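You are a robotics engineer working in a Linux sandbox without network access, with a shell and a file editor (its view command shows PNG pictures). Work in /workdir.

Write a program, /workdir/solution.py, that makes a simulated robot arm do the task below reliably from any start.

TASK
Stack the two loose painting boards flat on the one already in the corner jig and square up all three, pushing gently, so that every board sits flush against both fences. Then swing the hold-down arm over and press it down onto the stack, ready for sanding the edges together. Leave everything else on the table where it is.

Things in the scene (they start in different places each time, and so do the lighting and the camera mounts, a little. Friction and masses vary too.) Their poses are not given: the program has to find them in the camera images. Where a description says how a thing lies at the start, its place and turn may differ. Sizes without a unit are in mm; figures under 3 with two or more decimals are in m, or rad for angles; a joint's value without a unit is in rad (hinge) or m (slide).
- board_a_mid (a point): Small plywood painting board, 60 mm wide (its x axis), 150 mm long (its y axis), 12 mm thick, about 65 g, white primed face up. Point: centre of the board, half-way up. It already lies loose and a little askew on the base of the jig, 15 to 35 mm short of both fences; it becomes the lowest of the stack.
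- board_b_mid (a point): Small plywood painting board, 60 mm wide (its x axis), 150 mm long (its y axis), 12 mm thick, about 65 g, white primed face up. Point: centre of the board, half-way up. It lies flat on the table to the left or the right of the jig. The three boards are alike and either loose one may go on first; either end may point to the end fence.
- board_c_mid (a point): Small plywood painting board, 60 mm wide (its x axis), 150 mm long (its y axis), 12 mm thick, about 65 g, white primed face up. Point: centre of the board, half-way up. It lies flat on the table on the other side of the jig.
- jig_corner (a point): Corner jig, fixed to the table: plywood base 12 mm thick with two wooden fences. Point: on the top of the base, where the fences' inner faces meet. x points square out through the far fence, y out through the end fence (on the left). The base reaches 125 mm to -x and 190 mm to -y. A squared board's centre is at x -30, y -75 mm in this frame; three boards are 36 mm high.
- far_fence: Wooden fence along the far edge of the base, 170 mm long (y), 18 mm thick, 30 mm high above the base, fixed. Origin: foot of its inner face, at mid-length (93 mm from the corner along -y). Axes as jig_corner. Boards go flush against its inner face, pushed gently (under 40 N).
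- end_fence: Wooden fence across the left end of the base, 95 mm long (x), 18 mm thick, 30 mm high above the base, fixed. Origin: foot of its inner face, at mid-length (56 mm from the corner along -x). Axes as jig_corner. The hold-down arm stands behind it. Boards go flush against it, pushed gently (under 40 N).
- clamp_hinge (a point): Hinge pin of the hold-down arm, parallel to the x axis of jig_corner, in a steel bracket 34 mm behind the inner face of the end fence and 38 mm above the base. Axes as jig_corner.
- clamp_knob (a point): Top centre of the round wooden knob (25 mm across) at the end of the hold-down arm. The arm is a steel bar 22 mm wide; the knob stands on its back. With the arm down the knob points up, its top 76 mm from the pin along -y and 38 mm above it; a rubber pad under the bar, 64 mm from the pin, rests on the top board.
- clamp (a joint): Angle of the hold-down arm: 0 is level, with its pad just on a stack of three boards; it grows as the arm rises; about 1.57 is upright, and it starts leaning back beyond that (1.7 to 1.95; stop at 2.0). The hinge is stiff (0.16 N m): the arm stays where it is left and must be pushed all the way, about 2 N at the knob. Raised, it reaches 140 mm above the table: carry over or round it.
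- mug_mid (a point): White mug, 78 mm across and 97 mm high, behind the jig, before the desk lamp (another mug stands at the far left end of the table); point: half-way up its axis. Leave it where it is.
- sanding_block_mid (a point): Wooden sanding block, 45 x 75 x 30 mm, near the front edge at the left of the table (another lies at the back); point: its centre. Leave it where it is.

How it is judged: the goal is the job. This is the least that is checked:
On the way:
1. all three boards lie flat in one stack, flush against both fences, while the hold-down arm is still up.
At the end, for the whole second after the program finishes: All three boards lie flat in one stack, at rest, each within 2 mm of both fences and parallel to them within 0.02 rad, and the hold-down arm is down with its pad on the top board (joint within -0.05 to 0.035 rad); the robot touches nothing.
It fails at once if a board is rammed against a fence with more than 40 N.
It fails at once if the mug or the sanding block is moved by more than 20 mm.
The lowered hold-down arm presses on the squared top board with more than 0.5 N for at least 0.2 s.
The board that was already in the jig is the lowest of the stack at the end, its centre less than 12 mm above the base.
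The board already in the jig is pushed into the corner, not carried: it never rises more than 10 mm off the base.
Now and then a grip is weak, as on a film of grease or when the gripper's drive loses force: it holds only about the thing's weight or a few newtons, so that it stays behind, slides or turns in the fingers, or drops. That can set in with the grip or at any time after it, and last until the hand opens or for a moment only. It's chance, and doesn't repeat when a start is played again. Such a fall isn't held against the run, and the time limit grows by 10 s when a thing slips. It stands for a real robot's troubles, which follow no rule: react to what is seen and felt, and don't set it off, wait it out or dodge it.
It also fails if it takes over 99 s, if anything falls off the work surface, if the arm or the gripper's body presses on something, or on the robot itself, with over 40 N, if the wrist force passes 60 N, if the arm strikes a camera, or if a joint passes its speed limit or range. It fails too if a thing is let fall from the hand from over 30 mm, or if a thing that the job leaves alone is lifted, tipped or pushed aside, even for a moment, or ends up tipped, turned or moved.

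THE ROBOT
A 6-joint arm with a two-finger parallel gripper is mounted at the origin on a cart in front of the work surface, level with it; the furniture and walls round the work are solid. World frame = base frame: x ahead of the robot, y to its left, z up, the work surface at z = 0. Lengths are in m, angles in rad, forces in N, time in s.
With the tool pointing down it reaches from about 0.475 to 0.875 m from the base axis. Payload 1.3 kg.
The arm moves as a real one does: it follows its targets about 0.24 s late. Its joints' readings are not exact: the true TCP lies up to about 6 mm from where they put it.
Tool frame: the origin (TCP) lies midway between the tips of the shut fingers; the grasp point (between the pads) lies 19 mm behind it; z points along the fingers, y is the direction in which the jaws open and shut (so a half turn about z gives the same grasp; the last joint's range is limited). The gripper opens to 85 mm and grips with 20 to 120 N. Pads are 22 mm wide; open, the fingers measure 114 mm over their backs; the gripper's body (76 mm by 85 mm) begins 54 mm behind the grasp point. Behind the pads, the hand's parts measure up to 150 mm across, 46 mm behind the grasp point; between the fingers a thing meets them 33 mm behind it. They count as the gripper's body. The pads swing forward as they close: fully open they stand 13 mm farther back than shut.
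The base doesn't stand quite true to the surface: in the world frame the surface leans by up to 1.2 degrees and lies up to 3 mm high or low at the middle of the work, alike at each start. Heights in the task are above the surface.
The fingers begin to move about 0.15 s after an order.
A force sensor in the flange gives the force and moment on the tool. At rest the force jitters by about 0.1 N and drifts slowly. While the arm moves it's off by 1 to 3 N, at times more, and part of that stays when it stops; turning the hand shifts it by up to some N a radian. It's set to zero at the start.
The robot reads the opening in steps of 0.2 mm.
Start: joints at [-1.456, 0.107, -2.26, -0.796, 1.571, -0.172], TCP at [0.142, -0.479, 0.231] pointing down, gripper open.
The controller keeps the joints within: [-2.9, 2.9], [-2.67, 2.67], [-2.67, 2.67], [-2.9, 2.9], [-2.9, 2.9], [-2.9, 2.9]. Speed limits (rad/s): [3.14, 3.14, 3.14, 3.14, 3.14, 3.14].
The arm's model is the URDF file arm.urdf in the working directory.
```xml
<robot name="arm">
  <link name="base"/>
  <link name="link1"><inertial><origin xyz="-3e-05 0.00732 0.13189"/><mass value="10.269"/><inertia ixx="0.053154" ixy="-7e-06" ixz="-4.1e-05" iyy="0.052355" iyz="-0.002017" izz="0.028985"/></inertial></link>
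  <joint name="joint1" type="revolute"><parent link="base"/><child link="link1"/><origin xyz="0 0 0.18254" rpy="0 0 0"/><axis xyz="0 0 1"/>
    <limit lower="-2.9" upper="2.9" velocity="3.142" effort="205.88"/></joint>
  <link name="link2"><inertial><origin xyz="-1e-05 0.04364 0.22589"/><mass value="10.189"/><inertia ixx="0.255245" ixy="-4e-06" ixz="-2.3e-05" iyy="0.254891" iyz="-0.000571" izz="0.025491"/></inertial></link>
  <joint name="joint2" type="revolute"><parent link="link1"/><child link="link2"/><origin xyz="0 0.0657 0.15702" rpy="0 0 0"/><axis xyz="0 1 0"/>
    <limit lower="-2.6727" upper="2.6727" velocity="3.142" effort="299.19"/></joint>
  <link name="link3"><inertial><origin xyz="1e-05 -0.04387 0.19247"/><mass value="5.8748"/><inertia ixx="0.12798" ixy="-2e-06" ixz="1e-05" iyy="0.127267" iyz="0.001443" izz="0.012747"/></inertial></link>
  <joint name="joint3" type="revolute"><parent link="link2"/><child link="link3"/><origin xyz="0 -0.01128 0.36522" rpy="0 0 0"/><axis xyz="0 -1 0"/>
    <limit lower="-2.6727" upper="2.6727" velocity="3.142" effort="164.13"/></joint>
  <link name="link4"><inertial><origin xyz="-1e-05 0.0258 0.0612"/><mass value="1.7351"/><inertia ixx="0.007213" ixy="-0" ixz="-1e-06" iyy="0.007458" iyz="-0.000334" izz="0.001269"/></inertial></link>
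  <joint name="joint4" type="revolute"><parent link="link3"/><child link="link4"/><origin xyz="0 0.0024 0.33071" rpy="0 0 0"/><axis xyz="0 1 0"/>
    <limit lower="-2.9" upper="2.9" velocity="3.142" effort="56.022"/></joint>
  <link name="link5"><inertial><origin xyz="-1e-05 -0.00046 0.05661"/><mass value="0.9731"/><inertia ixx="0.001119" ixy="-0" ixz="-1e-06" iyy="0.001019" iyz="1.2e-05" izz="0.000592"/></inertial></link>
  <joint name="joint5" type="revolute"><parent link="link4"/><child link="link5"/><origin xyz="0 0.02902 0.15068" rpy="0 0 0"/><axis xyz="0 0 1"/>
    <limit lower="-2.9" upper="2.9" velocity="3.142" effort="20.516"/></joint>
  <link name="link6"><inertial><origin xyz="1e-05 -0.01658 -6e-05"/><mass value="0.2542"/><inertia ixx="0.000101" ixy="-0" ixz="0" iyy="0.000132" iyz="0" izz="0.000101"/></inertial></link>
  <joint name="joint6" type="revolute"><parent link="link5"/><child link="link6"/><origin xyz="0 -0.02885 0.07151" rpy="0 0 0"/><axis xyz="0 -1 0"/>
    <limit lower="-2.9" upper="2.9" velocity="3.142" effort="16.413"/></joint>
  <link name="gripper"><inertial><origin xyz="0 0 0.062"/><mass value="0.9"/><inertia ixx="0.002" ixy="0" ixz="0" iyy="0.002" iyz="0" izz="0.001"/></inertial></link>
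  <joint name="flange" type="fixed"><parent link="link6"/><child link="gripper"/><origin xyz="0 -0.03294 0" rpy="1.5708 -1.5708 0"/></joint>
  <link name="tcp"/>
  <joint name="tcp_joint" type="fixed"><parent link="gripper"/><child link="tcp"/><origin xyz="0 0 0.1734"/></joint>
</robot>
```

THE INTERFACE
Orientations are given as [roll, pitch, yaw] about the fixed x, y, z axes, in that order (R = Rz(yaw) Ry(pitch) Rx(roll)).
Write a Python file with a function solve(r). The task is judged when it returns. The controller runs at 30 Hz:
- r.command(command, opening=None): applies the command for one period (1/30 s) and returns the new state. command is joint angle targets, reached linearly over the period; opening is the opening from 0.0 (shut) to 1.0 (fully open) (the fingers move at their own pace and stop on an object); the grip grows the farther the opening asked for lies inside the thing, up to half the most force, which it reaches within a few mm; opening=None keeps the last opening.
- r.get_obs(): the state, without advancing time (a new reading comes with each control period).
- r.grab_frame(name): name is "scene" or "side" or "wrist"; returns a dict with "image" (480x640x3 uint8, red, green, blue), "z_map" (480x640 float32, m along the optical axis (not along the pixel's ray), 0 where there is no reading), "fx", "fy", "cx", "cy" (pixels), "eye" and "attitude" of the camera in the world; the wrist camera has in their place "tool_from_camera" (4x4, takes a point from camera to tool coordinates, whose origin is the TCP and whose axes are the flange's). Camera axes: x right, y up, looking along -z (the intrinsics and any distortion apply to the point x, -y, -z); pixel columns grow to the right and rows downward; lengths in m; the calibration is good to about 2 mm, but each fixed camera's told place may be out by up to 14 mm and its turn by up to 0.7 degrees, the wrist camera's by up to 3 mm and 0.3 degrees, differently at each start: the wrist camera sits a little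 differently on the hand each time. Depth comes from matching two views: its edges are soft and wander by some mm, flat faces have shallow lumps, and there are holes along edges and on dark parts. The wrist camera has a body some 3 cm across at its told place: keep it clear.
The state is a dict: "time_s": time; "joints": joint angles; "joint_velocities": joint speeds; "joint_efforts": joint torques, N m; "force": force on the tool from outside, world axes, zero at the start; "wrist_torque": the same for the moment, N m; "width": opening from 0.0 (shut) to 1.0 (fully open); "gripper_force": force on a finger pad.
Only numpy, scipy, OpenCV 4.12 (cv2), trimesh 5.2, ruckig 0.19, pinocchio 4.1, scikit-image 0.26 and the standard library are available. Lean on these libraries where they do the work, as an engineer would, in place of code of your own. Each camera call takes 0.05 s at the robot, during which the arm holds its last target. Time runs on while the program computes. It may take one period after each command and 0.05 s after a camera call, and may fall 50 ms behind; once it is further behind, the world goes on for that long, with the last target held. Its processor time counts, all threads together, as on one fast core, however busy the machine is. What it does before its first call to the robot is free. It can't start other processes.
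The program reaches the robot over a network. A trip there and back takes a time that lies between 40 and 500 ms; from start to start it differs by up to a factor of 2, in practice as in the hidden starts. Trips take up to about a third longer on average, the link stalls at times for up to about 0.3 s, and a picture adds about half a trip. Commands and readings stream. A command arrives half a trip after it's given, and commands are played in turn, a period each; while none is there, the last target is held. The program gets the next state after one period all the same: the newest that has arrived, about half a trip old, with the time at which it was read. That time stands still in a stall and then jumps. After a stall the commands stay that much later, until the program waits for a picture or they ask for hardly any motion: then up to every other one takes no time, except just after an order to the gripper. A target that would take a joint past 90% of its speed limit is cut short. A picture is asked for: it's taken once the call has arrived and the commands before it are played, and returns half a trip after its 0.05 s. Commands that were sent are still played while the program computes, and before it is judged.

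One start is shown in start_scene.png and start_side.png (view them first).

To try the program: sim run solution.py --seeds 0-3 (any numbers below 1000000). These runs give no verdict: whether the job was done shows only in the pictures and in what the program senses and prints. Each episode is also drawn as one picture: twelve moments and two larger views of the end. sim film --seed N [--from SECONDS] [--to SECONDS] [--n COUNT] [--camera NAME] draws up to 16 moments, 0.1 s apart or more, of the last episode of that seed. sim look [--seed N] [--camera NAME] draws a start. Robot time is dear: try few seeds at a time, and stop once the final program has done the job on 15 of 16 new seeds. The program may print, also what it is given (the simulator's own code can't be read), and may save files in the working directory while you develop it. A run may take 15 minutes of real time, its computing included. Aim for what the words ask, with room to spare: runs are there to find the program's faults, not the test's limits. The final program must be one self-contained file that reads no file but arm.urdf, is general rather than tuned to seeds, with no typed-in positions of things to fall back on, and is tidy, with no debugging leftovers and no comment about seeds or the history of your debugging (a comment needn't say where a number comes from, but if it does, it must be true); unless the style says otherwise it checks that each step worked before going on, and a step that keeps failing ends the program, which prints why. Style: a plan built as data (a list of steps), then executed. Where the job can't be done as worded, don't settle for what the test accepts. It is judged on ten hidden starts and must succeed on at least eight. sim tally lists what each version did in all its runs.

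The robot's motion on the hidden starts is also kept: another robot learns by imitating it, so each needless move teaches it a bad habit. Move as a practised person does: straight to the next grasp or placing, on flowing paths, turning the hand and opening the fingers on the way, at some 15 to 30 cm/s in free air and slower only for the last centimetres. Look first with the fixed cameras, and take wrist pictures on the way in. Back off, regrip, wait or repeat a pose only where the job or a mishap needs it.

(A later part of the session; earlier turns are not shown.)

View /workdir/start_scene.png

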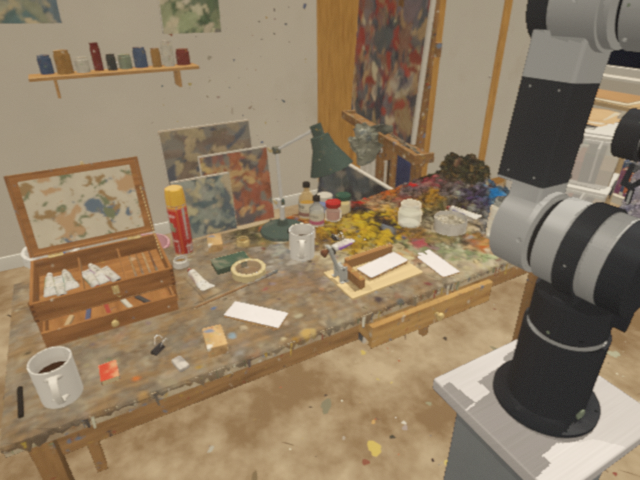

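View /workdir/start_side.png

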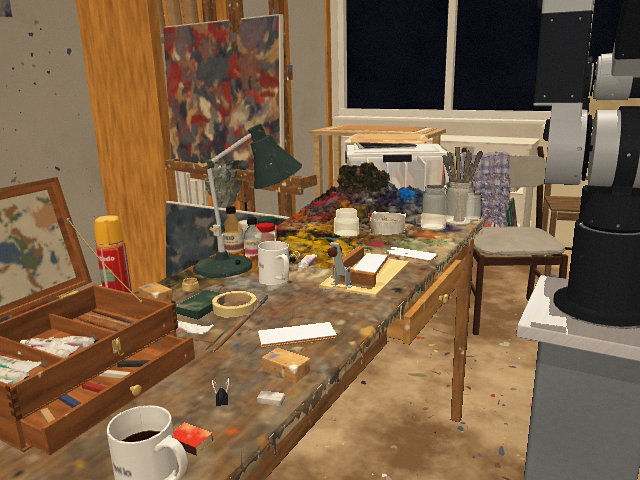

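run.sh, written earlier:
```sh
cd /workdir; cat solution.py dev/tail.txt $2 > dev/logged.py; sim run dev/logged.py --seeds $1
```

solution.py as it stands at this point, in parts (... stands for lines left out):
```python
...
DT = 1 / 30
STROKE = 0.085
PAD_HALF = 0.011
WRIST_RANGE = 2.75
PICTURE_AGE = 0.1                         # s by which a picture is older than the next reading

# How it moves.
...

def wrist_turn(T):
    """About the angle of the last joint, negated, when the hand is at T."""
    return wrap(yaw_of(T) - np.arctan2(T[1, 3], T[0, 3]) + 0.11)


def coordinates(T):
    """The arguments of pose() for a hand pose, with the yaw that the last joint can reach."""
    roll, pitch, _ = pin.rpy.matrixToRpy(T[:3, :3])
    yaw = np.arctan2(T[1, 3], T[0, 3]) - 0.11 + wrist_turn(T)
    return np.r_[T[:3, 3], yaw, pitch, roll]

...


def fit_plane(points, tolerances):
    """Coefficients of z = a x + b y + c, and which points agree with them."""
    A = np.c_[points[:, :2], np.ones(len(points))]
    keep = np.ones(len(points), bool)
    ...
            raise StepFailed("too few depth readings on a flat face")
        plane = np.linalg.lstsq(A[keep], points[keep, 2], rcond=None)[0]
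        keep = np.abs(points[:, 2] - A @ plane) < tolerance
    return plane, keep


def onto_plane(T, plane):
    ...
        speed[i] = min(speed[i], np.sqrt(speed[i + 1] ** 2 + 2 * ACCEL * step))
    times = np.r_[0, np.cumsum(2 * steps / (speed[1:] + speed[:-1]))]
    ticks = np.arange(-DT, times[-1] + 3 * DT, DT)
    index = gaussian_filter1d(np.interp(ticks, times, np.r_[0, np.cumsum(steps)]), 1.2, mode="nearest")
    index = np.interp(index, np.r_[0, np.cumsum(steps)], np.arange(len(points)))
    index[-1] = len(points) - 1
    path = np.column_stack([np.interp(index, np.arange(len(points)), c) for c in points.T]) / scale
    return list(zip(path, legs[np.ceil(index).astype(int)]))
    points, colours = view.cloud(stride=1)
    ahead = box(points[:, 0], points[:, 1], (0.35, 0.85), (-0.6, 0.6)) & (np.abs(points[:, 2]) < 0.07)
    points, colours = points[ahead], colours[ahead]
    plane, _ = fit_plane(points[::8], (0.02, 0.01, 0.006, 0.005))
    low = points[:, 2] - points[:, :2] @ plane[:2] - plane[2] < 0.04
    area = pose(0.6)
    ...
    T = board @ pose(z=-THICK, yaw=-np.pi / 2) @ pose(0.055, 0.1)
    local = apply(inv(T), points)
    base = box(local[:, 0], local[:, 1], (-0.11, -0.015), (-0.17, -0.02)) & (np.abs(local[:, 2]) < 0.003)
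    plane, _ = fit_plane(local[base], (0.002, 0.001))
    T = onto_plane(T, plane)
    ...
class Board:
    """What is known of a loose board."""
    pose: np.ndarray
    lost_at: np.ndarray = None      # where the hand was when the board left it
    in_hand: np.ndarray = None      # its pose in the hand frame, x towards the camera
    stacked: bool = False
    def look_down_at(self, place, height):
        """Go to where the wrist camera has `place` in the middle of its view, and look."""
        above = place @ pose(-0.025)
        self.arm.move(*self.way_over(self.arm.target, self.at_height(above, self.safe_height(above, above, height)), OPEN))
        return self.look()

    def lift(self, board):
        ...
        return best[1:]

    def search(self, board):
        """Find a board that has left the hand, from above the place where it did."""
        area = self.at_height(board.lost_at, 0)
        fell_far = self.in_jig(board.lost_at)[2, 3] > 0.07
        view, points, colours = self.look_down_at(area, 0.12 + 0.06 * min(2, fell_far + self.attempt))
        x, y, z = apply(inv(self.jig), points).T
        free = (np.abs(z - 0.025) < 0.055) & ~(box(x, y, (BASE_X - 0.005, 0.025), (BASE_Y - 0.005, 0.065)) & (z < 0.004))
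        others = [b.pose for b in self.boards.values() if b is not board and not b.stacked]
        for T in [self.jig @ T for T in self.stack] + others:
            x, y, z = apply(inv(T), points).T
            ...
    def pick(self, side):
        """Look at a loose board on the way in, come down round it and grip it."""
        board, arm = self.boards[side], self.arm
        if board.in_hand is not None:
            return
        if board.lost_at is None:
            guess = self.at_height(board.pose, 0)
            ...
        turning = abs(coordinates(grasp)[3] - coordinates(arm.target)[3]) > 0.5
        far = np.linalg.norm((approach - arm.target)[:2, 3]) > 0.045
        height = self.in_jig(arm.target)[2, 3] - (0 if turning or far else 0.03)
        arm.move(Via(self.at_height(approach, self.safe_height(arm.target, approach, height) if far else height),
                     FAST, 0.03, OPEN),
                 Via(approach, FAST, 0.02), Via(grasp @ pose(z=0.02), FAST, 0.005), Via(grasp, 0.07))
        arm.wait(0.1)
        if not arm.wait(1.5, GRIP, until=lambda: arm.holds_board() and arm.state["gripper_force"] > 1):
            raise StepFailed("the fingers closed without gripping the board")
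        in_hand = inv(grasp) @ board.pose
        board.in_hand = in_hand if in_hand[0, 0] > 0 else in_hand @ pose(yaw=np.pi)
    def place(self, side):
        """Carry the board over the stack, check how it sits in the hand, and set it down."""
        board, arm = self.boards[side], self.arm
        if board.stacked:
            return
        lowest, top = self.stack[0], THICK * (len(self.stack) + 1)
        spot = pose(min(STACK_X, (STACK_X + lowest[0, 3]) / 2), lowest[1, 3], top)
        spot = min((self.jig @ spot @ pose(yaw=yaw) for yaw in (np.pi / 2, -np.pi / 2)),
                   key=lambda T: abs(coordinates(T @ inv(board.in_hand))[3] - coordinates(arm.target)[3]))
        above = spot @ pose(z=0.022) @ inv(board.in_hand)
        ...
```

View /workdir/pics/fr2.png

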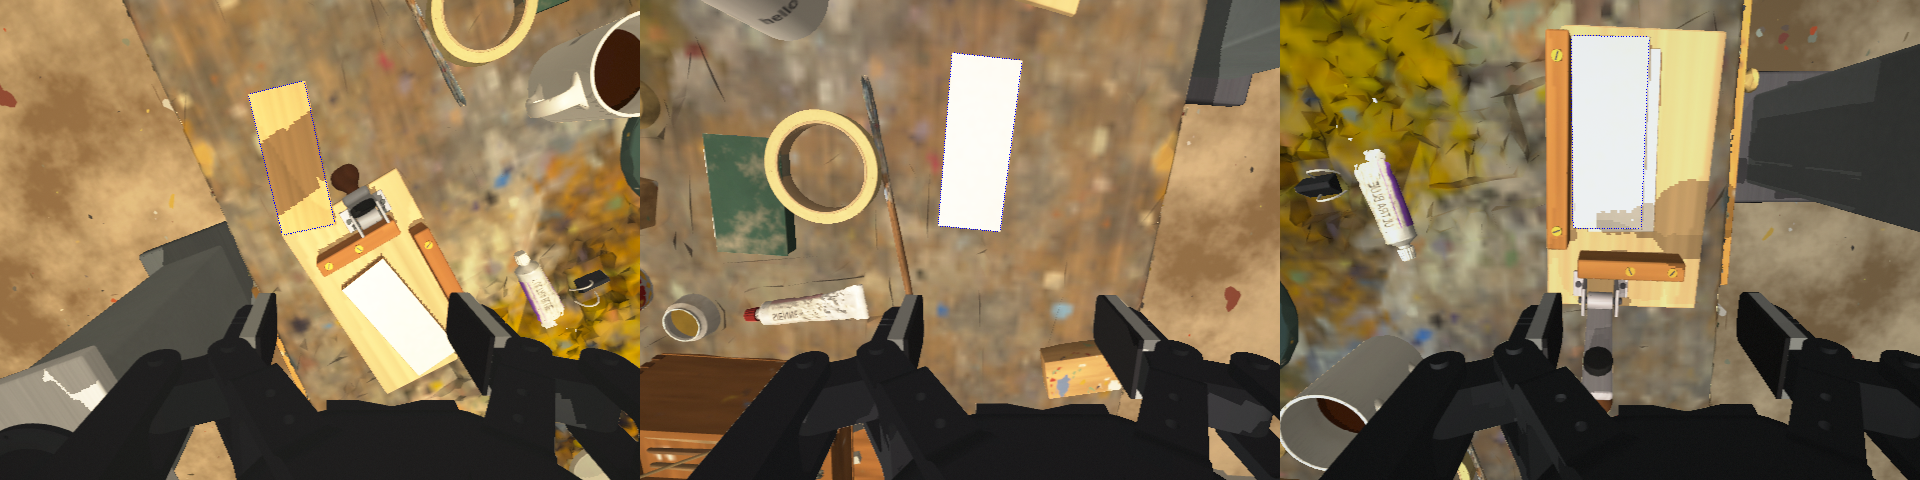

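```bash
cd /workdir; python - <<'E'
exec(open('dev/ed.py').read())
rep("""        lowest, top = self.stack[0], THICK * (len(self.stack) + 1)
        spot = pose(min(STACK_X, (STACK_X + lowest[0, 3]) / 2), lowest[1, 3], top)
""","""        x, y = self.stack[-1][0, 3], self.stack[0][1, 3]
        spot = pose(min(STACK_X, (STACK_X + x) / 2), y, THICK * (len(self.stack) + 1))
""")
rep("""            raise StepFailed("the fingers closed without""","""            arm.wait(0.3, OPEN)
            raise StepFailed("the fingers closed without""")
rep("WRIST_RANGE = 2.75\n","WRIST_RANGE = 2.75                        # rad of the last joint that grasps may use\nSIDE_SET = 0.11                           # rad by which the TCP lies left of the first joint's heading\n")
rep("T[0, 3]) + 0.11)","T[0, 3]) + SIDE_SET)"); rep("- 0.11 + wrist","- SIDE_SET + wrist")
s=s.replace("lost_at","seek_at")
rep("# where the hand was when the board left it","# where to search for it once the first rough pose no longer holds")
rep("Find a board that has left the hand, from above the place where it did.","Find a board after a mishap, from above where it was last seen or held. Returns the points seen.")
rep("""        free = (np.abs(z - 0.025) < 0.055) & ~(box(x, y, (BASE_X - 0.005, 0.025), (BASE_Y - 0.005, 0.065)) & (z < 0.004))
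""","""        base = box(x, y, (BASE_X - 0.005, 0.025), (BASE_Y - 0.005, 0.065)) & (z < 0.004)
        free = (z > -0.03) & (z < 0.08) & ~base
""")
rep("""        self.arm.move(*self.way_over(self.arm.target, self.at_height(above, self.safe_height(above, above, height)), OPEN))
""","""        above = self.at_height(above, self.safe_height(above, above, height))
        self.arm.move(*self.way_over(self.arm.target, above, OPEN))
""")
rep("""        arm.move(Via(self.at_height(approach, self.safe_height(arm.target, approach, height) if far else height),
                     FAST, 0.03, OPEN),
                 Via(approach, FAST, 0.02), Via(grasp @ pose(z=0.02), FAST, 0.005), Via(grasp, 0.07))
""","""        if far:
            height = self.safe_height(arm.target, approach, height)
        arm.move(Via(self.at_height(approach, height), FAST, 0.03, OPEN), Via(approach, FAST, 0.02),
                 Via(grasp @ pose(z=0.02), FAST, 0.005), Via(grasp, 0.07))
""")
rep("""    index = gaussian_filter1d(np.interp(ticks, times, np.r_[0, np.cumsum(steps)]), 1.2, mode="nearest")
    index = np.interp(index, np.r_[0, np.cumsum(steps)], np.arange(len(points)))
""","""    distances = np.r_[0, np.cumsum(steps)]
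    covered = gaussian_filter1d(np.interp(ticks, times, distances), 1.2, mode="nearest")
    index = np.interp(covered, distances, np.arange(len(points)))
""")
rep("""Coefficients of z = a x + b y + c, and which points agree with them.""","""Coefficients of z = a x + b y + c, refitted to the points within each tolerance in turn.""")
rep("    return plane, keep\n","    return plane\n")
import re
s=s.replace("plane, _ = fit_plane","plane = fit_plane"); s=re.sub(r"(fit_plane\(.*\))\[0\]",r"\1",s)
rep('''        if board.in_hand is not None:
            return''','''        if board.in_hand is not None:       # the carry was broken off with the board still held
            return''')
rep('''        if board.stacked:
            return''','''        if board.stacked:                   # it fell into place
            return''')
save()
E
awk 'length>120{print FILENAME":"NR}' solution.py; sed -n 355,700p solution.py
cat > dev/a11.py <<'E'
exec(open('dev/a10.py').read().split("ims=[]")[0])
log,fr,J=pickle.load(open('data/r_503_229.pkl','rb')); job=Job(R(),m); job.mount=J['mount']; job.first=boards_from_afar(fr[0][2])[1]
job.arm.move=lambda *a,**k:None
def pic(k): s,n,f,o=fr[k]; job.arm.picture=lambda:(f,arm.hand_at(o['joints']-0.12*o['joint_velocities']))
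pic(2); job.locate_jig(); pic(4); b=Board(np.eye(4),job.arm.picture()[1]@pose(.025)); job.search(b)
T=b.pose if job.in_jig(b.pose)[1,0]>0 else b.pose@pose(yaw=np.pi); print('offset stack sticks out:',sticks_out(job.look()[0],T))
E
python dev/a11.py && sh dev/run.sh 12-17
```

```text
    def measure(self, view, T, reach):
        """The strongest fall within `reach` pixels of each edge point."""
        at, normal = self.pixels(view, T)
        offsets = np.arange(-reach - 1, reach + 1.1, 0.5)
        profile = self.feature(view.colours(at[:, None] + offsets[:, None] * normal[:, None]))
        fall, offsets = profile[:, :-4] - profile[:, 4:], offsets[2:-2]
        peak, peak_at = fall.max(axis=1), offsets[fall.argmax(axis=1)]
        weight = np.maximum(fall - peak[:, None] / 2, 0) * (np.abs(offsets - peak_at[:, None]) <= 2)
        offset = weight @ offsets / (weight.sum(axis=1) + 1e-9)
        found = (peak > 0.12) & (np.abs(peak_at) < reach)
        return self.points[found], (at + offset[:, None] * normal)[found], normal[found]


def fit_outlines(view, T, outlines, free=("x", "y", "yaw"), reaches=(6, 3)):
    """Shift T until the outlines lie on edges. Also returns the share of points that do."""
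    for reach in reaches:
        points, pixels, normals = (np.vstack(part) for part in zip(*(o.measure(view, T, reach) for o in outlines)))
        if len(points) < 20:
            return T, 0.0

        def misses(shift):
            moved = T @ pose(**dict(zip(free, shift)))
            return np.sum((view.project(apply(moved, points)) - pixels) * normals, axis=1)

        fit = least_squares(misses, np.zeros(len(free)), loss="cauchy", f_scale=reach / 6, x_scale=1e-3, ftol=1e-4)
        T = T @ pose(**dict(zip(free, fit.x)))
    return T, np.sum(np.abs(fit.fun) < 1) / sum(len(o.points) for o in outlines)


FACE_X, FACE_Y = LENGTH / 2 - 0.0006, WIDTH / 2 - 0.0006      # the primer stops short of the edge
BOARD_EDGES = Outline(whiteness, [edge for s in (1, -1) for edge in (
    ((-0.072, s * FACE_Y, 0), (0.072, s * FACE_Y, 0), (0, s, 0)),
    ((s * FACE_X, -0.027, 0), (s * FACE_X, 0.027, 0), (s, 0, 0)))])
FENCE_FEET = Outline(dimness, [((0, -0.172, 0), (0, -0.014, 0), (-1, 0, 0)),
                               ((-0.098, 0, 0), (-0.014, 0, 0), (0, -1, 0))])
FENCE_BACKS = Outline(redness, [((FENCE_THICK, -0.172, 0.0285), (FENCE_THICK, -0.014, 0.0285), (1, 0, 0)),
                                ((-0.098, FENCE_THICK, 0.0285), (-0.014, FENCE_THICK, 0.0285), (0, 1, 0))])
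RIM_X, RIM_Y = BASE_X + 0.0003, BASE_Y + 0.0005               # the base's edges are eased
BASE_RIM = Outline(brightness, [((RIM_X, -0.185, 0), (RIM_X, 0.03, 0), (-1, 0, 0)),
                                ((-0.12, RIM_Y, 0), (0, RIM_Y, 0), (0, -1, 0))], 0.004)
OPEN_TIPS = Outline(darkness, [edge for s in (1, -1) for edge in (
    ((0.0103, s * 0.0445, 0.0143), (0.0103, s * 0.0485, 0.0143), (0, 0, -1)),
    ((-0.007, s * 0.04265, 0.0143), (0.007, s * 0.04265, 0.0143), (0, -s, 0)))])


def box(X, Y, xs, ys):
    return (X > xs[0]) & (X < xs[1]) & (Y > ys[0]) & (Y < ys[1])


def board_template(X, Y):
    face = box(X, Y, (-0.075, 0.075), (-0.03, 0.03))
    border = box(X, Y, (-0.087, 0.087), (-0.042, 0.042)) & ~face
    return face / face.sum() - border / border.sum()


def fence_template(X, Y):
    tops = box(X, Y, (0, FENCE_THICK), FAR_FENCE_Y) | box(X, Y, END_FENCE_X, (0, FENCE_THICK))
    return tops / tops.sum()


def match_template(points, values, template, size, yaws, half, count=1, cell=0.003):
    """Lay the values out as a top view and find the best places for a template in it.

    Returns (score, pose) pairs, best first, with the template's origin within `half` of (0, 0).
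    """
    margin = int(size / cell)
    inner = (np.asarray(half) / cell).astype(int)
    shape = 2 * (inner + margin) + 1
    index = np.rint(points[:, :2] / cell).astype(int) + inner + margin
    within = ((index >= 0) & (index < shape)).all(axis=1)
    flat = np.ravel_multi_index(index[within].T, shape)
    total, seen = (cv2.GaussianBlur(np.bincount(flat, w, shape.prod()).reshape(shape).astype(np.float32), (5, 5), 0.9)
                   for w in (values[within], None))
    field = total / np.maximum(seen, 0.03)
    X, Y = np.mgrid[-margin:margin + 1, -margin:margin + 1] * cell
    scores = np.array([cv2.matchTemplate(field, template(X * c + Y * s, Y * c - X * s).astype(np.float32), cv2.TM_CCORR)
                       for c, s in zip(np.cos(yaws), np.sin(yaws))])
    X, Y = np.mgrid[-inner[0]:inner[0] + 1, -inner[1]:inner[1] + 1] * cell
    matches = []
    for _ in range(count):
        k, i, j = np.unravel_index(scores.argmax(), scores.shape)
        matches.append((scores[k, i, j], pose(X[i, j], Y[i, j], 0, yaws[k])))
        scores[:, np.hypot(X - X[i, j], Y - Y[i, j]) < 0.1] = -1
    return matches


def paleness(colours, among, channel=BLUE):
    """0 to 1: how close each colour is, in one channel, to the palest of those picked by `among`."""
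    if among.sum() < 100:
        raise StepFailed("the table is not in view")
    level = colours[:, channel]
    return np.clip((level / np.percentile(level[among], 98.5) - 0.5) / 0.4, 0, 1) * among


def boards_from_afar(frame):
    """Rough poses of the three boards from a fixed camera, right to left, or None."""
    view = View(frame, pose(*frame["eye"], *frame["attitude"][::-1]))
    points, colours = view.cloud(stride=1)
    ahead = box(points[:, 0], points[:, 1], (0.35, 0.85), (-0.6, 0.6)) & (np.abs(points[:, 2]) < 0.07)
    points, colours = points[ahead], colours[ahead]
    plane = fit_plane(points[::8], (0.02, 0.01, 0.006, 0.005))
    low = points[:, 2] - points[:, :2] @ plane[:2] - plane[2] < 0.04
    area = pose(0.6)
    matches = match_template(apply(inv(area), points), paleness(colours, low), board_template, 0.1,
                             np.arange(0, np.pi, np.pi / 24), (0.2, 0.55), count=3, cell=0.005)
    if matches[-1][0] < 0.2:
        return None
    return sorted((area @ T @ pose(z=THICK) for _, T in matches), key=lambda T: T[1, 3])


def best_outline(view, guess):
    """The pose near `guess`, in its plane, with a fall in whiteness all round and no hollow inside."""
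    X, Y = np.mgrid[-120:121, -55:56].astype(np.float32)          # a 1 mm grid
    plane = apply(guess, np.stack(np.mgrid[-135:136, -95:96, :1], axis=-1)[:, :, 0] / 1000)
    pixels = view.project(plane).astype(np.float32)
    depth = cv2.remap(view.depth, pixels, None, cv2.INTER_NEAREST)
    layers = np.dstack([whiteness(view.colours(pixels)), depth > 0.007 - apply(view.from_world, plane)[..., 2]])
    best = (-np.inf, guess)
    for yaw in np.arange(-0.26, 0.27, 0.02):
        c, s = float(np.cos(yaw)), float(np.sin(yaw))
        white, hollow = cv2.split(cv2.remap(layers.astype(np.float32), X * s + Y * c + 95, X * c - Y * s + 135,
                                            cv2.INTER_LINEAR, borderMode=cv2.BORDER_REPLICATE))
        score = -3 * cv2.blur(hollow, (51, 141))
        for axis, half, window in ((0, 74, (57, 1)), (1, 29, (1, 145))):
            for sign in (1, -1):
                fall = np.roll(white, sign, axis) - np.roll(white, -2 * sign, axis)
                score += np.roll(cv2.blur(np.clip(fall, 0, 0.3), window), -sign * half, axis)
        score[(np.abs(X) > 42) | (np.abs(Y) > 22)] = -np.inf
        at = np.unravel_index(score.argmax(), score.shape)
        if score[at] > best[0]:
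            best = (score[at], guess @ pose(yaw=yaw) @ pose(X[at] / 1000, Y[at] / 1000))
    return best[1]


def fit_board(view, guess, points, colours, flat):
    """The exact pose of a board near `guess`; if `flat`, it keeps the guess's tilt."""
    T = guess
    for window in (0.012, 0.004) if flat else (0.04, 0.006):
        local = apply(inv(T), points)
        face = box(local[:, 0], local[:, 1], (-0.06, 0.06), (-0.021, 0.021)) & (np.abs(local[:, 2]) < window)
        if face.sum() < 100:
            raise StepFailed("no board where one was expected")
        face &= colours[:, BLUE] >= np.median(colours[face, BLUE]) * 0.9
        if flat:
            T = T @ pose(z=np.median(local[face, 2]))
        else:
            T = onto_plane(T, fit_plane(local[face], (0.008, 0.004, 0.002, 0.001)))
    T, share = fit_outlines(view, best_outline(view, T), [BOARD_EDGES], reaches=(4, 2))
    if share < 0.35:
        raise StepFailed("the board's outline is not clear")
    return T


def find_board(view, guess, points, colours):
    """The pose of a board that lies flat within a few cm of `guess`."""
    local = apply(inv(guess), points)
    near = box(local[:, 0], local[:, 1], (-0.14, 0.14), (-0.1, 0.1)) & (np.abs(local[:, 2]) < 0.02)
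    (_, shift), = match_template(local, paleness(colours, near), board_template, 0.1,
                                 np.arange(-0.3, 0.31, 0.05), (0.05, 0.045))
    return fit_board(view, guess @ shift, points[near], colours[near], flat=True)


def find_fallen(view, area, points, colours, free, channel):
    """The pose of a board that lies anyhow round the level pose `area`, among the `free` points."""
    local = apply(inv(area), points)
    pale = paleness(colours, free, channel)
    (score, shift), = match_template(local, pale, board_template, 0.1, np.arange(0, np.pi, np.pi / 36),
                                     (0.15, 0.18), cell=0.004)
    if score < 0.25:
        raise StepFailed("the fallen board is not in view")
    local = apply(inv(shift), local)
    face = box(local[:, 0], local[:, 1], (-0.07, 0.07), (-0.025, 0.025)) & (pale > 0.5)
    guess = onto_plane(area @ shift, fit_plane(local[face], (0.01, 0.005, 0.002)))
    return fit_board(view, guess, points[free], colours[free], flat=False)


def find_jig(view, board, points, colours):
    """The pose of the jig, given the board that lies in it (its x towards the end fence)."""
    T = board @ pose(z=-THICK, yaw=-np.pi / 2) @ pose(0.055, 0.1)
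    local = apply(inv(T), points)
    base = box(local[:, 0], local[:, 1], (-0.11, -0.015), (-0.17, -0.02)) & (np.abs(local[:, 2]) < 0.003)
    plane = fit_plane(local[base], (0.002, 0.001))
    T = onto_plane(T, plane)
    local = apply(inv(T), points)
    fence = (np.abs(local[:, 2] - FENCE_HIGH) < 0.006) & (redness(colours) > 0.45)
    (score, shift), = match_template(local, fence.astype(float), fence_template, 0.185,
                                     np.arange(-0.25, 0.26, 0.02), (0.04, 0.04))
    T, _ = fit_outlines(view, T @ shift, [FENCE_BACKS, BASE_RIM], reaches=(8, 4))
    T, share = fit_outlines(view, T, [FENCE_BACKS, BASE_RIM, FENCE_FEET], reaches=(2, 2))
    if score < 0.4 or share < 0.5:
        raise StepFailed("the jig's fences are not clear")
    local = apply(inv(T), points)
    base = box(local[:, 0], local[:, 1], (-0.118, -0.006), (-0.18, -0.008)) & (np.abs(local[:, 2]) < 0.002)
    on_board = apply(inv(board), points)
    top = box(on_board[:, 0], on_board[:, 1], (-0.068, 0.068), (-0.023, 0.023))
    base &= ~box(on_board[:, 0], on_board[:, 1], (-0.085, 0.085), (-0.04, 0.04))
    return onto_plane(T, fit_plane(np.vstack([local[base], local[top] - (0, 0, THICK)]), (0.002, 0.001)))


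def knob_top(angle):
    """(y, z) of the knob's top in the jig frame with the hold-down arm at `angle`."""
    c, s = np.cos(angle), np.sin(angle)
    return HINGE_Y - KNOB_ALONG * c + KNOB_ABOVE * s, HINGE_Z + KNOB_ALONG * s + KNOB_ABOVE * c


def find_clamp(local):
    """The x of the raised hold-down arm, from points in the jig frame."""
    arm = local[box(local[:, 0], local[:, 1], (-0.09, 0.02), (0.0, CLAMP_BACK)) & (np.abs(local[:, 2] - 0.1) < 0.035)]
    if len(arm) < 40:
        raise StepFailed("the raised hold-down arm is not in view")
    return np.percentile(arm[:, 0], (5, 95)).mean()


def sticks_out(view, top):
    """Whether white shows beyond the open sides of the top board (x towards the end fence), below it."""
    long_side = (np.linspace((-0.07, WIDTH / 2, 0), (0.0, WIDTH / 2, 0), 30), np.array([0, 1, 0]))
    end = (np.linspace((-LENGTH / 2, -0.026, 0), (-LENGTH / 2, 0.026, 0), 30), np.array([-1, 0, 0]))
    for edge, out in (long_side, end):
        face, *below = view.colours(view.project(apply(top, [edge - 0.003 * out] + [
            edge + 0.0015 * out - (0, 0, k * THICK) for k in (1, 2)])))
        for colours in below:
            if np.mean(np.abs(np.log(colours / face)).max(axis=1) < 0.12) > 0.3:
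                return True
    return False


# ------------------------------------------------------------------ the job

# What the hand sweeps on its way down, jaws at OPEN: x range, y range, height above the tips.
HAND_PARTS = (((-0.011, 0.011), (0.033, 0.044), 0.0), ((-0.011, 0.011), (-0.044, -0.033), 0.0),
              ((-0.011, 0.011), (-0.051, 0.051), 0.016), ((-0.020, 0.020), (-0.072, 0.072), 0.036),
              ((-0.040, 0.040), (-0.043, 0.043), 0.066), ((0.050, 0.086), (-0.001, 0.035), 0.118))


def clearance(tips, obstacles):
    """The room round the hand when it comes straight down to the fingertip pose `tips`."""
    local, room = apply(inv(tips), obstacles), np.inf
    for xs, ys, height in HAND_PARTS:
        p = local[local[:, 2] > height, :2]
        if len(p):
            room = min(room, np.maximum(np.array([xs[0], ys[0]]) - p, p - (xs[1], ys[1])).max(axis=1).min())
    return room


@dataclass
class Board:
    """What is known of a loose board."""
    pose: np.ndarray
    seek_at: np.ndarray = None      # where to search for it once the first rough pose no longer holds
    in_hand: np.ndarray = None      # its pose in the hand frame, x towards the camera
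    stacked: bool = False


class Job:
    """The steps of the job and what they have found out."""

    def __init__(self, robot, model):
        self.robot, self.arm = robot, Arm(robot, model)
        self.mount = None           # the wrist camera in the hand frame
        self.depth_scale = 1.0      # true depth over the wrist camera's
        self.boards = {}            # the loose boards
        self.first = None           # rough pose of the board in the jig
        self.jig = None
        self.stack = []             # poses of the stacked boards in the jig frame, lowest first
        self.doubt = 0.0            # how far a fall may have shifted them
        self.clamp_x = None
        self.attempt = 0            # how often the current step has failed

    # Helpers.

    def look(self):
        """A wrist view, with the points and colours of all that lies beyond the fingers."""
        frame, hand = self.arm.picture()
        view = View(frame, hand @ self.mount, self.depth_scale)
        return (view, *view.cloud(nearest=0.16))

    def in_jig(self, T):
        return inv(self.jig) @ T

    def at_height(self, T, z):
        """The level pose `z` above the jig's base that lies over T and has its yaw."""
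        local = self.in_jig(T)
        return self.jig @ pose(local[0, 3], local[1, 3], z, yaw_of(local))

    def safe_height(self, start, goal, height):
        """`height`, or one that clears the clamp if the straight way leads near it."""
        way = np.linspace(*(self.in_jig(T)[:2, 3] for T in (start, goal)), 30)
        return max(height, OVER_CLAMP) if np.linalg.norm(way - (self.clamp_x, 0.06), axis=1).min() < 0.14 else height

    def way_over(self, start, goal, gap=None):
        """The vias that lead from `start` to `goal` over what stands between them."""
        height = self.safe_height(start, goal, 0.06)
        rise, fall = (height - self.in_jig(T)[2, 3] for T in (start, goal))
        vias = [Via(self.at_height(start, height), FAST, min(0.035, 0.5 * rise))] if rise > 0.01 else []
        if fall > 0.01:
            vias.append(Via(self.at_height(goal, height), FAST, 0.6 * fall, gap))
        return vias + [Via(goal, gap=gap)]

    def look_down_at(self, place, height):
        """Go to where the wrist camera has `place` in the middle of its view, and look."""
        above = place @ pose(-0.025)
        above = self.at_height(above, self.safe_height(above, above, height))
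        self.arm.move(*self.way_over(self.arm.target, above, OPEN))
        return self.look()

    def lift(self, board):
        """Vias that take a gripped board up, and out from under the knob if it lies there."""
        vias = [Via(self.arm.target @ pose(z=0.015), NEAR, 0.005)]
        face = apply(self.in_jig(board.pose), grid((-0.075, 0.075), (-0.03, 0.03), 0))
        behind = face[(np.abs(face[:, 0] - self.clamp_x) < 0.03) & (face[:, 1] > HINGE_Y), 1]
        shift = CLAMP_BACK + 0.018 - behind.min(initial=np.inf)
        if shift > 0:
            vias.append(Via(self.at_height(self.arm.target, 0.03), FAST, 0.015))
            vias.append(Via(pose(*(shift * self.jig[:3, 1])) @ self.at_height(self.arm.target, 0.06), FAST, 0.02))
        return vias

    def fixtures(self):
        """Points on the jig, the clamp and the stack."""
        points = [grid((BASE_X, 0.02), (BASE_Y, 0.06), 0),
                  grid((0, FENCE_THICK), FAR_FENCE_Y, FENCE_HIGH),
                  grid(END_FENCE_X, (0, FENCE_THICK), FENCE_HIGH),
                  grid((self.clamp_x - 0.02, self.clamp_x + 0.02), (0.02, 0.05), 0.05),
                  grid((self.clamp_x - KNOB_RADIUS, self.clamp_x + KNOB_RADIUS), (0.03, CLAMP_BACK), CLAMP_TOP)]
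        points += [apply(T, grid((-0.075, 0.075), (-0.03, 0.03), 0)) for T in self.stack]
        return apply(self.jig, np.vstack(points))

    def choose_grasp(self, board, obstacles):
        """The fingertip pose on a board that has room and needs the least turning, and that room."""
        table = apply(self.at_height(board, -THICK - 0.002), grid((-0.06, 0.06), (-0.06, 0.06), 0, 0.006))
        obstacles = np.vstack([table, obstacles[np.linalg.norm(obstacles[:, :2] - board[:2, 3], axis=1) < 0.15]])
        options = []
        lean = pin.rpy.matrixToRpy(self.in_jig(board)[:3, :3])[0]
        upright = board @ pose(roll=-np.clip(lean, -0.14, 0.14)) if abs(lean) > 0.25 else board
        for end, offset, shallow in product((0, np.pi), np.linspace(-0.04, 0.04, 9), (0, 0.0015, 0.0035)):
            tips = upright @ pose(offset, 0, TIP_GAP + shallow - THICK, end)
            if abs(wrist_turn(tips)) < WRIST_RANGE:
                yaw = coordinates(tips)[3]
                turning = abs(yaw - coordinates(self.arm.target)[3]) + abs(abs(yaw - yaw_of(self.jig)) - np.pi / 2)
                options.append((0.04 * abs(offset) + shallow + 0.0005 * turning, tips))
        best = (-np.inf, None, None)
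        for cost, tips in sorted(options, key=lambda option: option[0]):
            if AMPLE_ROOM - cost > best[0]:
                room = clearance(tips, obstacles)
                best = max(best, (min(room, AMPLE_ROOM) - cost, tips, room), key=lambda option: option[0])
        return best[1:]

offset stack sticks out: True
seed 12: ran (40.43 s, 0.1 s of it while the program computed)
  peaks (forces smoothed over 0.04 s; joint_speed as a share of its limit): {'wrist_N': 22.13, 'joint_speed': 0.53}
  printed:
        0.0 survey the table: 
        0.0 locate the jig: jig [0.5897 0.2089 0.0109] 0.162 n [ 0.0039 -0.0122] A [-0.0541 -0.0985] 0.086 clamp -0.0299
        4.2 pick the left board: [0.4748 0.3939 0.0121] 1.13 tilt 0.000 inhand [0.     0.     0.0142] room 0.0323
        feel err mm -1.6 dt 0.88 F [-1.2  0.9  3.7] grip 64.4 57.9
        8.0 stack the left board: inhand [0.     0.     0.0132]
       12.5 pick the right board: [ 0.4741 -0.2214  0.0067] 1.93 tilt 0.000 inhand [0.     0.     0.0142] room 0.0960
        feel err mm -1.77 dt 0.80 F [-1.7  0.3  2.7] grip 64.3 57.9
       16.6 stack the right board: inhand [0.     0.     0.0135]
        feel err mm -0.28 dt 1.18 F [-7.8 -1.8  6.9] grip 5.9 60.0
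       20.5 push to the far fence: 
       25.0 push to the end fence: 
    Could not push to the end fence: the hand ran into something. Trying again.
        feel err mm -0.1 dt 1.93 F [ 0.5 -6.3  1.3] grip 5.1 0.0
       25.9 push to the end fence: 
       31.3 check the stack: top gaps [-0.0341  0.0325  0.8171] yaw -0.0018
        feel err mm -1.08 dt 1.13 F [-4.6 -1.9  6.1] grip 3.6 0.0
       33.0 lower the clamp: 
    Done: the stack is square and clamped.
    tag 551_101
seed 13: ran (64.5 s, 0.17 s of it while the program computed)
  peaks (forces smoothed over 0.04 s; joint_speed as a share of its limit): {'wrist_N': 17.01, 'joint_speed': 0.53}
  printed:
        0.0 survey the table: 
        0.0 locate the jig: jig [0.5626 0.1653 0.011 ] -0.091 n [ 0.0018 -0.009 ] A [-0.0609 -0.0918] -0.039 clamp -0.0302
        3.9 pick the left board: [0.5038 0.3984 0.0127] 0.20 tilt 0.000 inhand [0.     0.     0.0142] room 0.0581
        feel err mm -1.29 dt 1.00 F [-2.1 -1.2  3.7] grip 64.4 57.7
        7.6 stack the left board: inhand [-0.     -0.      0.0129]
       12.5 pick the right board: [ 0.4738 -0.219   0.0073] 1.65 tilt 0.000 inhand [0.     0.     0.0142] room 0.0541
        feel err mm -1.32 dt 0.94 F [-1.6  0.1  3.9] grip 64.5 57.9
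       16.7 stack the right board: inhand [-0.     -0.      0.0132]
        feel err mm -0.75 dt 1.65 F [-7.8 -0.   2.1] grip 5.1 60.0
       20.8 push to the far fence: 
        feel err mm -5.14 dt 0.45 F [-4.5 -7.4  4.5] grip 4.0 0.0
       25.7 push to the end fence: 
       29.4 check the stack: top gaps [ 0.2078 -5.3083  0.2838] yaw -0.0021
    Could not check the stack: the top board is not flush with the fences. Trying again.
        feel err mm -0.77 dt 0.96 F [-7.3  0.3  5.2] grip 3.3 60.0
       30.9 push to the far fence: 
        feel err mm -3.99 dt 0.53 F [-3.6 -5.8  4.4] grip 3.1 0.0
       34.3 push to the end fence: 
       37.9 check the stack: top gaps [ 0.3474 -4.2032  0.2746] yaw -0.0027
    Could not check the stack: the top board is not flush with the fences. Trying again.
        feel err mm -0.75 dt 1.11 F [-7.5 -0.   5.8] grip 4.0 60.0
       39.4 push to the far fence: 
        feel err mm -3.24 dt 0.60 F [-2.5 -6.   4.5] grip 3.1 0.0
       42.9 push to the end fence: 
       46.5 check the stack: top gaps [ 0.3581 -2.8825  0.2183] yaw -0.0030
    Could not check the stack: the top board is not flush with the fences. Trying again.
        feel err mm -0.75 dt 1.13 F [-8.1  0.4  5.6] grip 3.6 60.0
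       48.0 push to the far fence: 
        feel err mm 0.7 dt 1.18 F [-1.8 -7.6  3. ] grip 3.2 0.0
       51.5 push to the end fence: 
       55.8 check the stack: top gaps [ 0.3832 -0.1601  0.2461] yaw -0.0034
        feel err mm -0.69 dt 0.99 F [-4.4 -2.3  5.5] grip 3.1 0.0
       57.2 lower the clamp: 
    Done: the stack is square and clamped.
    tag 692_126
seed 14: ran (39.7 s, 0.14 s of it while the program computed)
  peaks (forces smoothed over 0.04 s; joint_speed as a share of its limit): {'wrist_N': 26.53, 'joint_speed': 0.55}
  printed:
        0.0 survey the table: 
        0.0 locate the jig: jig [0.6008 0.1223 0.0111] 0.147 n [ 0.0033 -0.0137] A [-0.0517 -0.0969] 0.107 clamp -0.0298
        4.0 pick the left board: [0.5124 0.3256 0.0126] 2.40 tilt 0.000 inhand [0.     0.     0.0142] room 0.0397
        feel err mm -5.4 dt 0.21 F [-6.7 -0.3 10.9] grip 65.1 57.0
        7.9 stack the left board: inhand [ 0.    -0.     0.013]
       11.8 pick the right board: [ 0.51  -0.18   0.012] 2.88 tilt 0.014 inhand None room 0.0475
    Could not pick the right board: the hand ran into something. Trying again.
       12.6 pick the right board: [ 0.4996 -0.1817  0.0071] -0.24 tilt 0.009 inhand [-0.      0.      0.0142] room 0.0523
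        feel err mm -1.47 dt 1.18 F [-2.4  0.5  3.1] grip 65.9 57.9
       16.9 stack the right board: inhand [-0.     0.     0.014]
        feel err mm -0.56 dt 1.14 F [-7.3 -0.5  5.1] grip 4.4 60.0
       21.1 push to the far fence: 
        feel err mm 0.09 dt 1.70 F [ 1.1 -6.2 -1.7] grip 4.0 0.0
       25.6 push to the end fence: 
       30.7 check the stack: top gaps [ 0.2147 -0.837   0.7614] yaw -0.0032
        feel err mm -0.34 dt 1.12 F [-2.9 -2.3  5.3] grip 3.1 0.0
       32.3 lower the clamp: 
    Done: the stack is square and clamped.
    tag 666_105
seed 15: ran (40.53 s, 0.07 s of it while the program computed)
  peaks (forces smoothed over 0.04 s; joint_speed as a share of its limit): {'wrist_N': 15.84, 'joint_speed': 0.54}
  printed:
        0.0 survey the table: 
        0.0 locate the jig: jig [0.6196 0.1911 0.011 ] -0.178 n [ 0.009 -0.013] A [-0.0529 -0.1032] 0.030 clamp -0.0297
        4.2 pick the left board: [0.4971 0.4096 0.0122] 1.68 tilt 0.000 inhand [0.     0.     0.0142] room 0.0717
        feel err mm -1.27 dt 1.10 F [-1.4 -0.1  3.4] grip 64.7 57.9
        8.4 stack the left board: inhand [0.     0.     0.0138]
       13.4 pick the right board: [ 0.4902 -0.2138  0.0071] 0.55 tilt 0.000 inhand [-0.      0.      0.0142] room 0.0478
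        feel err mm -1.2 dt 1.03 F [-1.2 -0.6  2.7] grip 16.5 59.3
       17.5 stack the right board: inhand [-0.     -0.      0.0145]
        feel err mm 0.59 dt 1.42 F [-6.9  1.   5.1] grip 4.3 60.0
       21.8 push to the far fence: 
        feel err mm -0.76 dt 1.33 F [-3.7 -5.8  3.9] grip 4.6 0.0
       26.4 push to the end fence: 
       31.4 check the stack: top gaps [-0.1019 -0.3414  0.7857] yaw -0.0005
        feel err mm -0.54 dt 1.33 F [-2.3 -3.2  5.4] grip 3.0 0.0
       32.9 lower the clamp: 
    Done: the stack is square and clamped.
    tag 911_030
seed 16: ran (40.63 s, 0.06 s of it while the program computed)
  peaks (forces smoothed over 0.04 s; joint_speed as a share of its limit): {'wrist_N': 20.33, 'joint_speed': 0.54}
  printed:
        0.0 survey the table: 
        0.0 locate the jig: jig [0.5927 0.1536 0.0106] -0.057 n [ 0.0066 -0.0104] A [-0.0521 -0.105 ] 0.133 clamp -0.0301
        4.0 pick the left board: [0.5387 0.4556 0.0132] 1.11 tilt 0.000 inhand [0.     0.     0.0142] room 0.0077
        feel err mm -1.3 dt 1.15 F [-2.1 -0.5  4.8] grip 64.6 57.9
        8.4 stack the left board: inhand [0.     0.     0.0131]
       13.7 pick the right board: [ 0.5047 -0.2137  0.0072] 0.84 tilt 0.000 inhand [ 0.     -0.      0.0142] room 0.0483
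        feel err mm -1.3 dt 1.02 F [-2.7 -0.3  3.1] grip 64.3 57.9
       17.6 stack the right board: inhand [ 0.     -0.      0.0131]
        feel err mm -0.17 dt 1.28 F [-7.1 -0.6  4.6] grip 4.8 60.0
       21.7 push to the far fence: 
        feel err mm 0.01 dt 1.47 F [-0.6 -6.4  0.1] grip 5.1 0.0
       26.4 push to the end fence: 
       31.5 check the stack: top gaps [-0.0904 -0.3903  0.579 ] yaw -0.0026
        feel err mm -0.78 dt 1.27 F [-3.7 -3.3  5.1] grip 3.1 0.0
       33.1 lower the clamp: 
    Done: the stack is square and clamped.
    tag 709_899
seed 17: ran (39.28 s)
  peaks (forces smoothed over 0.04 s; joint_speed as a share of its limit): {'wrist_N': 14.95, 'joint_speed': 0.54}
  printed:
        0.0 survey the table: 
        0.0 locate the jig: jig [0.5482 0.137  0.0108] -0.052 n [ 0.0025 -0.0089] A [-0.0586 -0.0997] 0.084 clamp -0.0301
        3.9 pick the left board: [0.5533 0.3613 0.0124] 2.23 tilt 0.000 inhand [0.     0.     0.0142] room 0.0470
        feel err mm -1.33 dt 1.03 F [-2.2 -0.3  3.5] grip 64.4 57.7
        8.0 stack the left board: inhand [ 0.     -0.      0.0129]
       12.8 pick the right board: [ 0.477  -0.2084  0.007 ] 1.05 tilt 0.000 inhand [0.     0.     0.0142] room 0.0709
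        feel err mm -1.26 dt 1.07 F [-2.6  0.2  3. ] grip 64.3 57.9
       16.6 stack the right board: inhand [0.     0.     0.0135]
        feel err mm -0.46 dt 1.23 F [-7.4 -0.1  7.8] grip 4.6 60.0
       20.6 push to the far fence: 
        feel err mm 0.21 dt 1.47 F [ 0.7 -6.2 -1.6] grip 3.6 0.0
       25.4 push to the end fence: 
       30.3 check the stack: top gaps [ 0.1972 -0.4461  0.4251] yaw -0.0022
        feel err mm -0.69 dt 1.08 F [-4.2 -1.8  5. ] grip 3.1 0.0
       31.9 lower the clamp: 
    Done: the stack is square and clamped.
    tag 578_041
seed 12 drawn, picture: /workdir/pics/film_31_12.png
seed 13 drawn, picture: /workdir/pics/film_31_13.png
seed 14 drawn, picture: /workdir/pics/film_31_14.png
seed 15 drawn, picture: /workdir/pics/film_31_15.png
seed 16 drawn, picture: /workdir/pics/film_31_16.png
seed 17 drawn, picture: /workdir/pics/film_31_17.png
6 run
```

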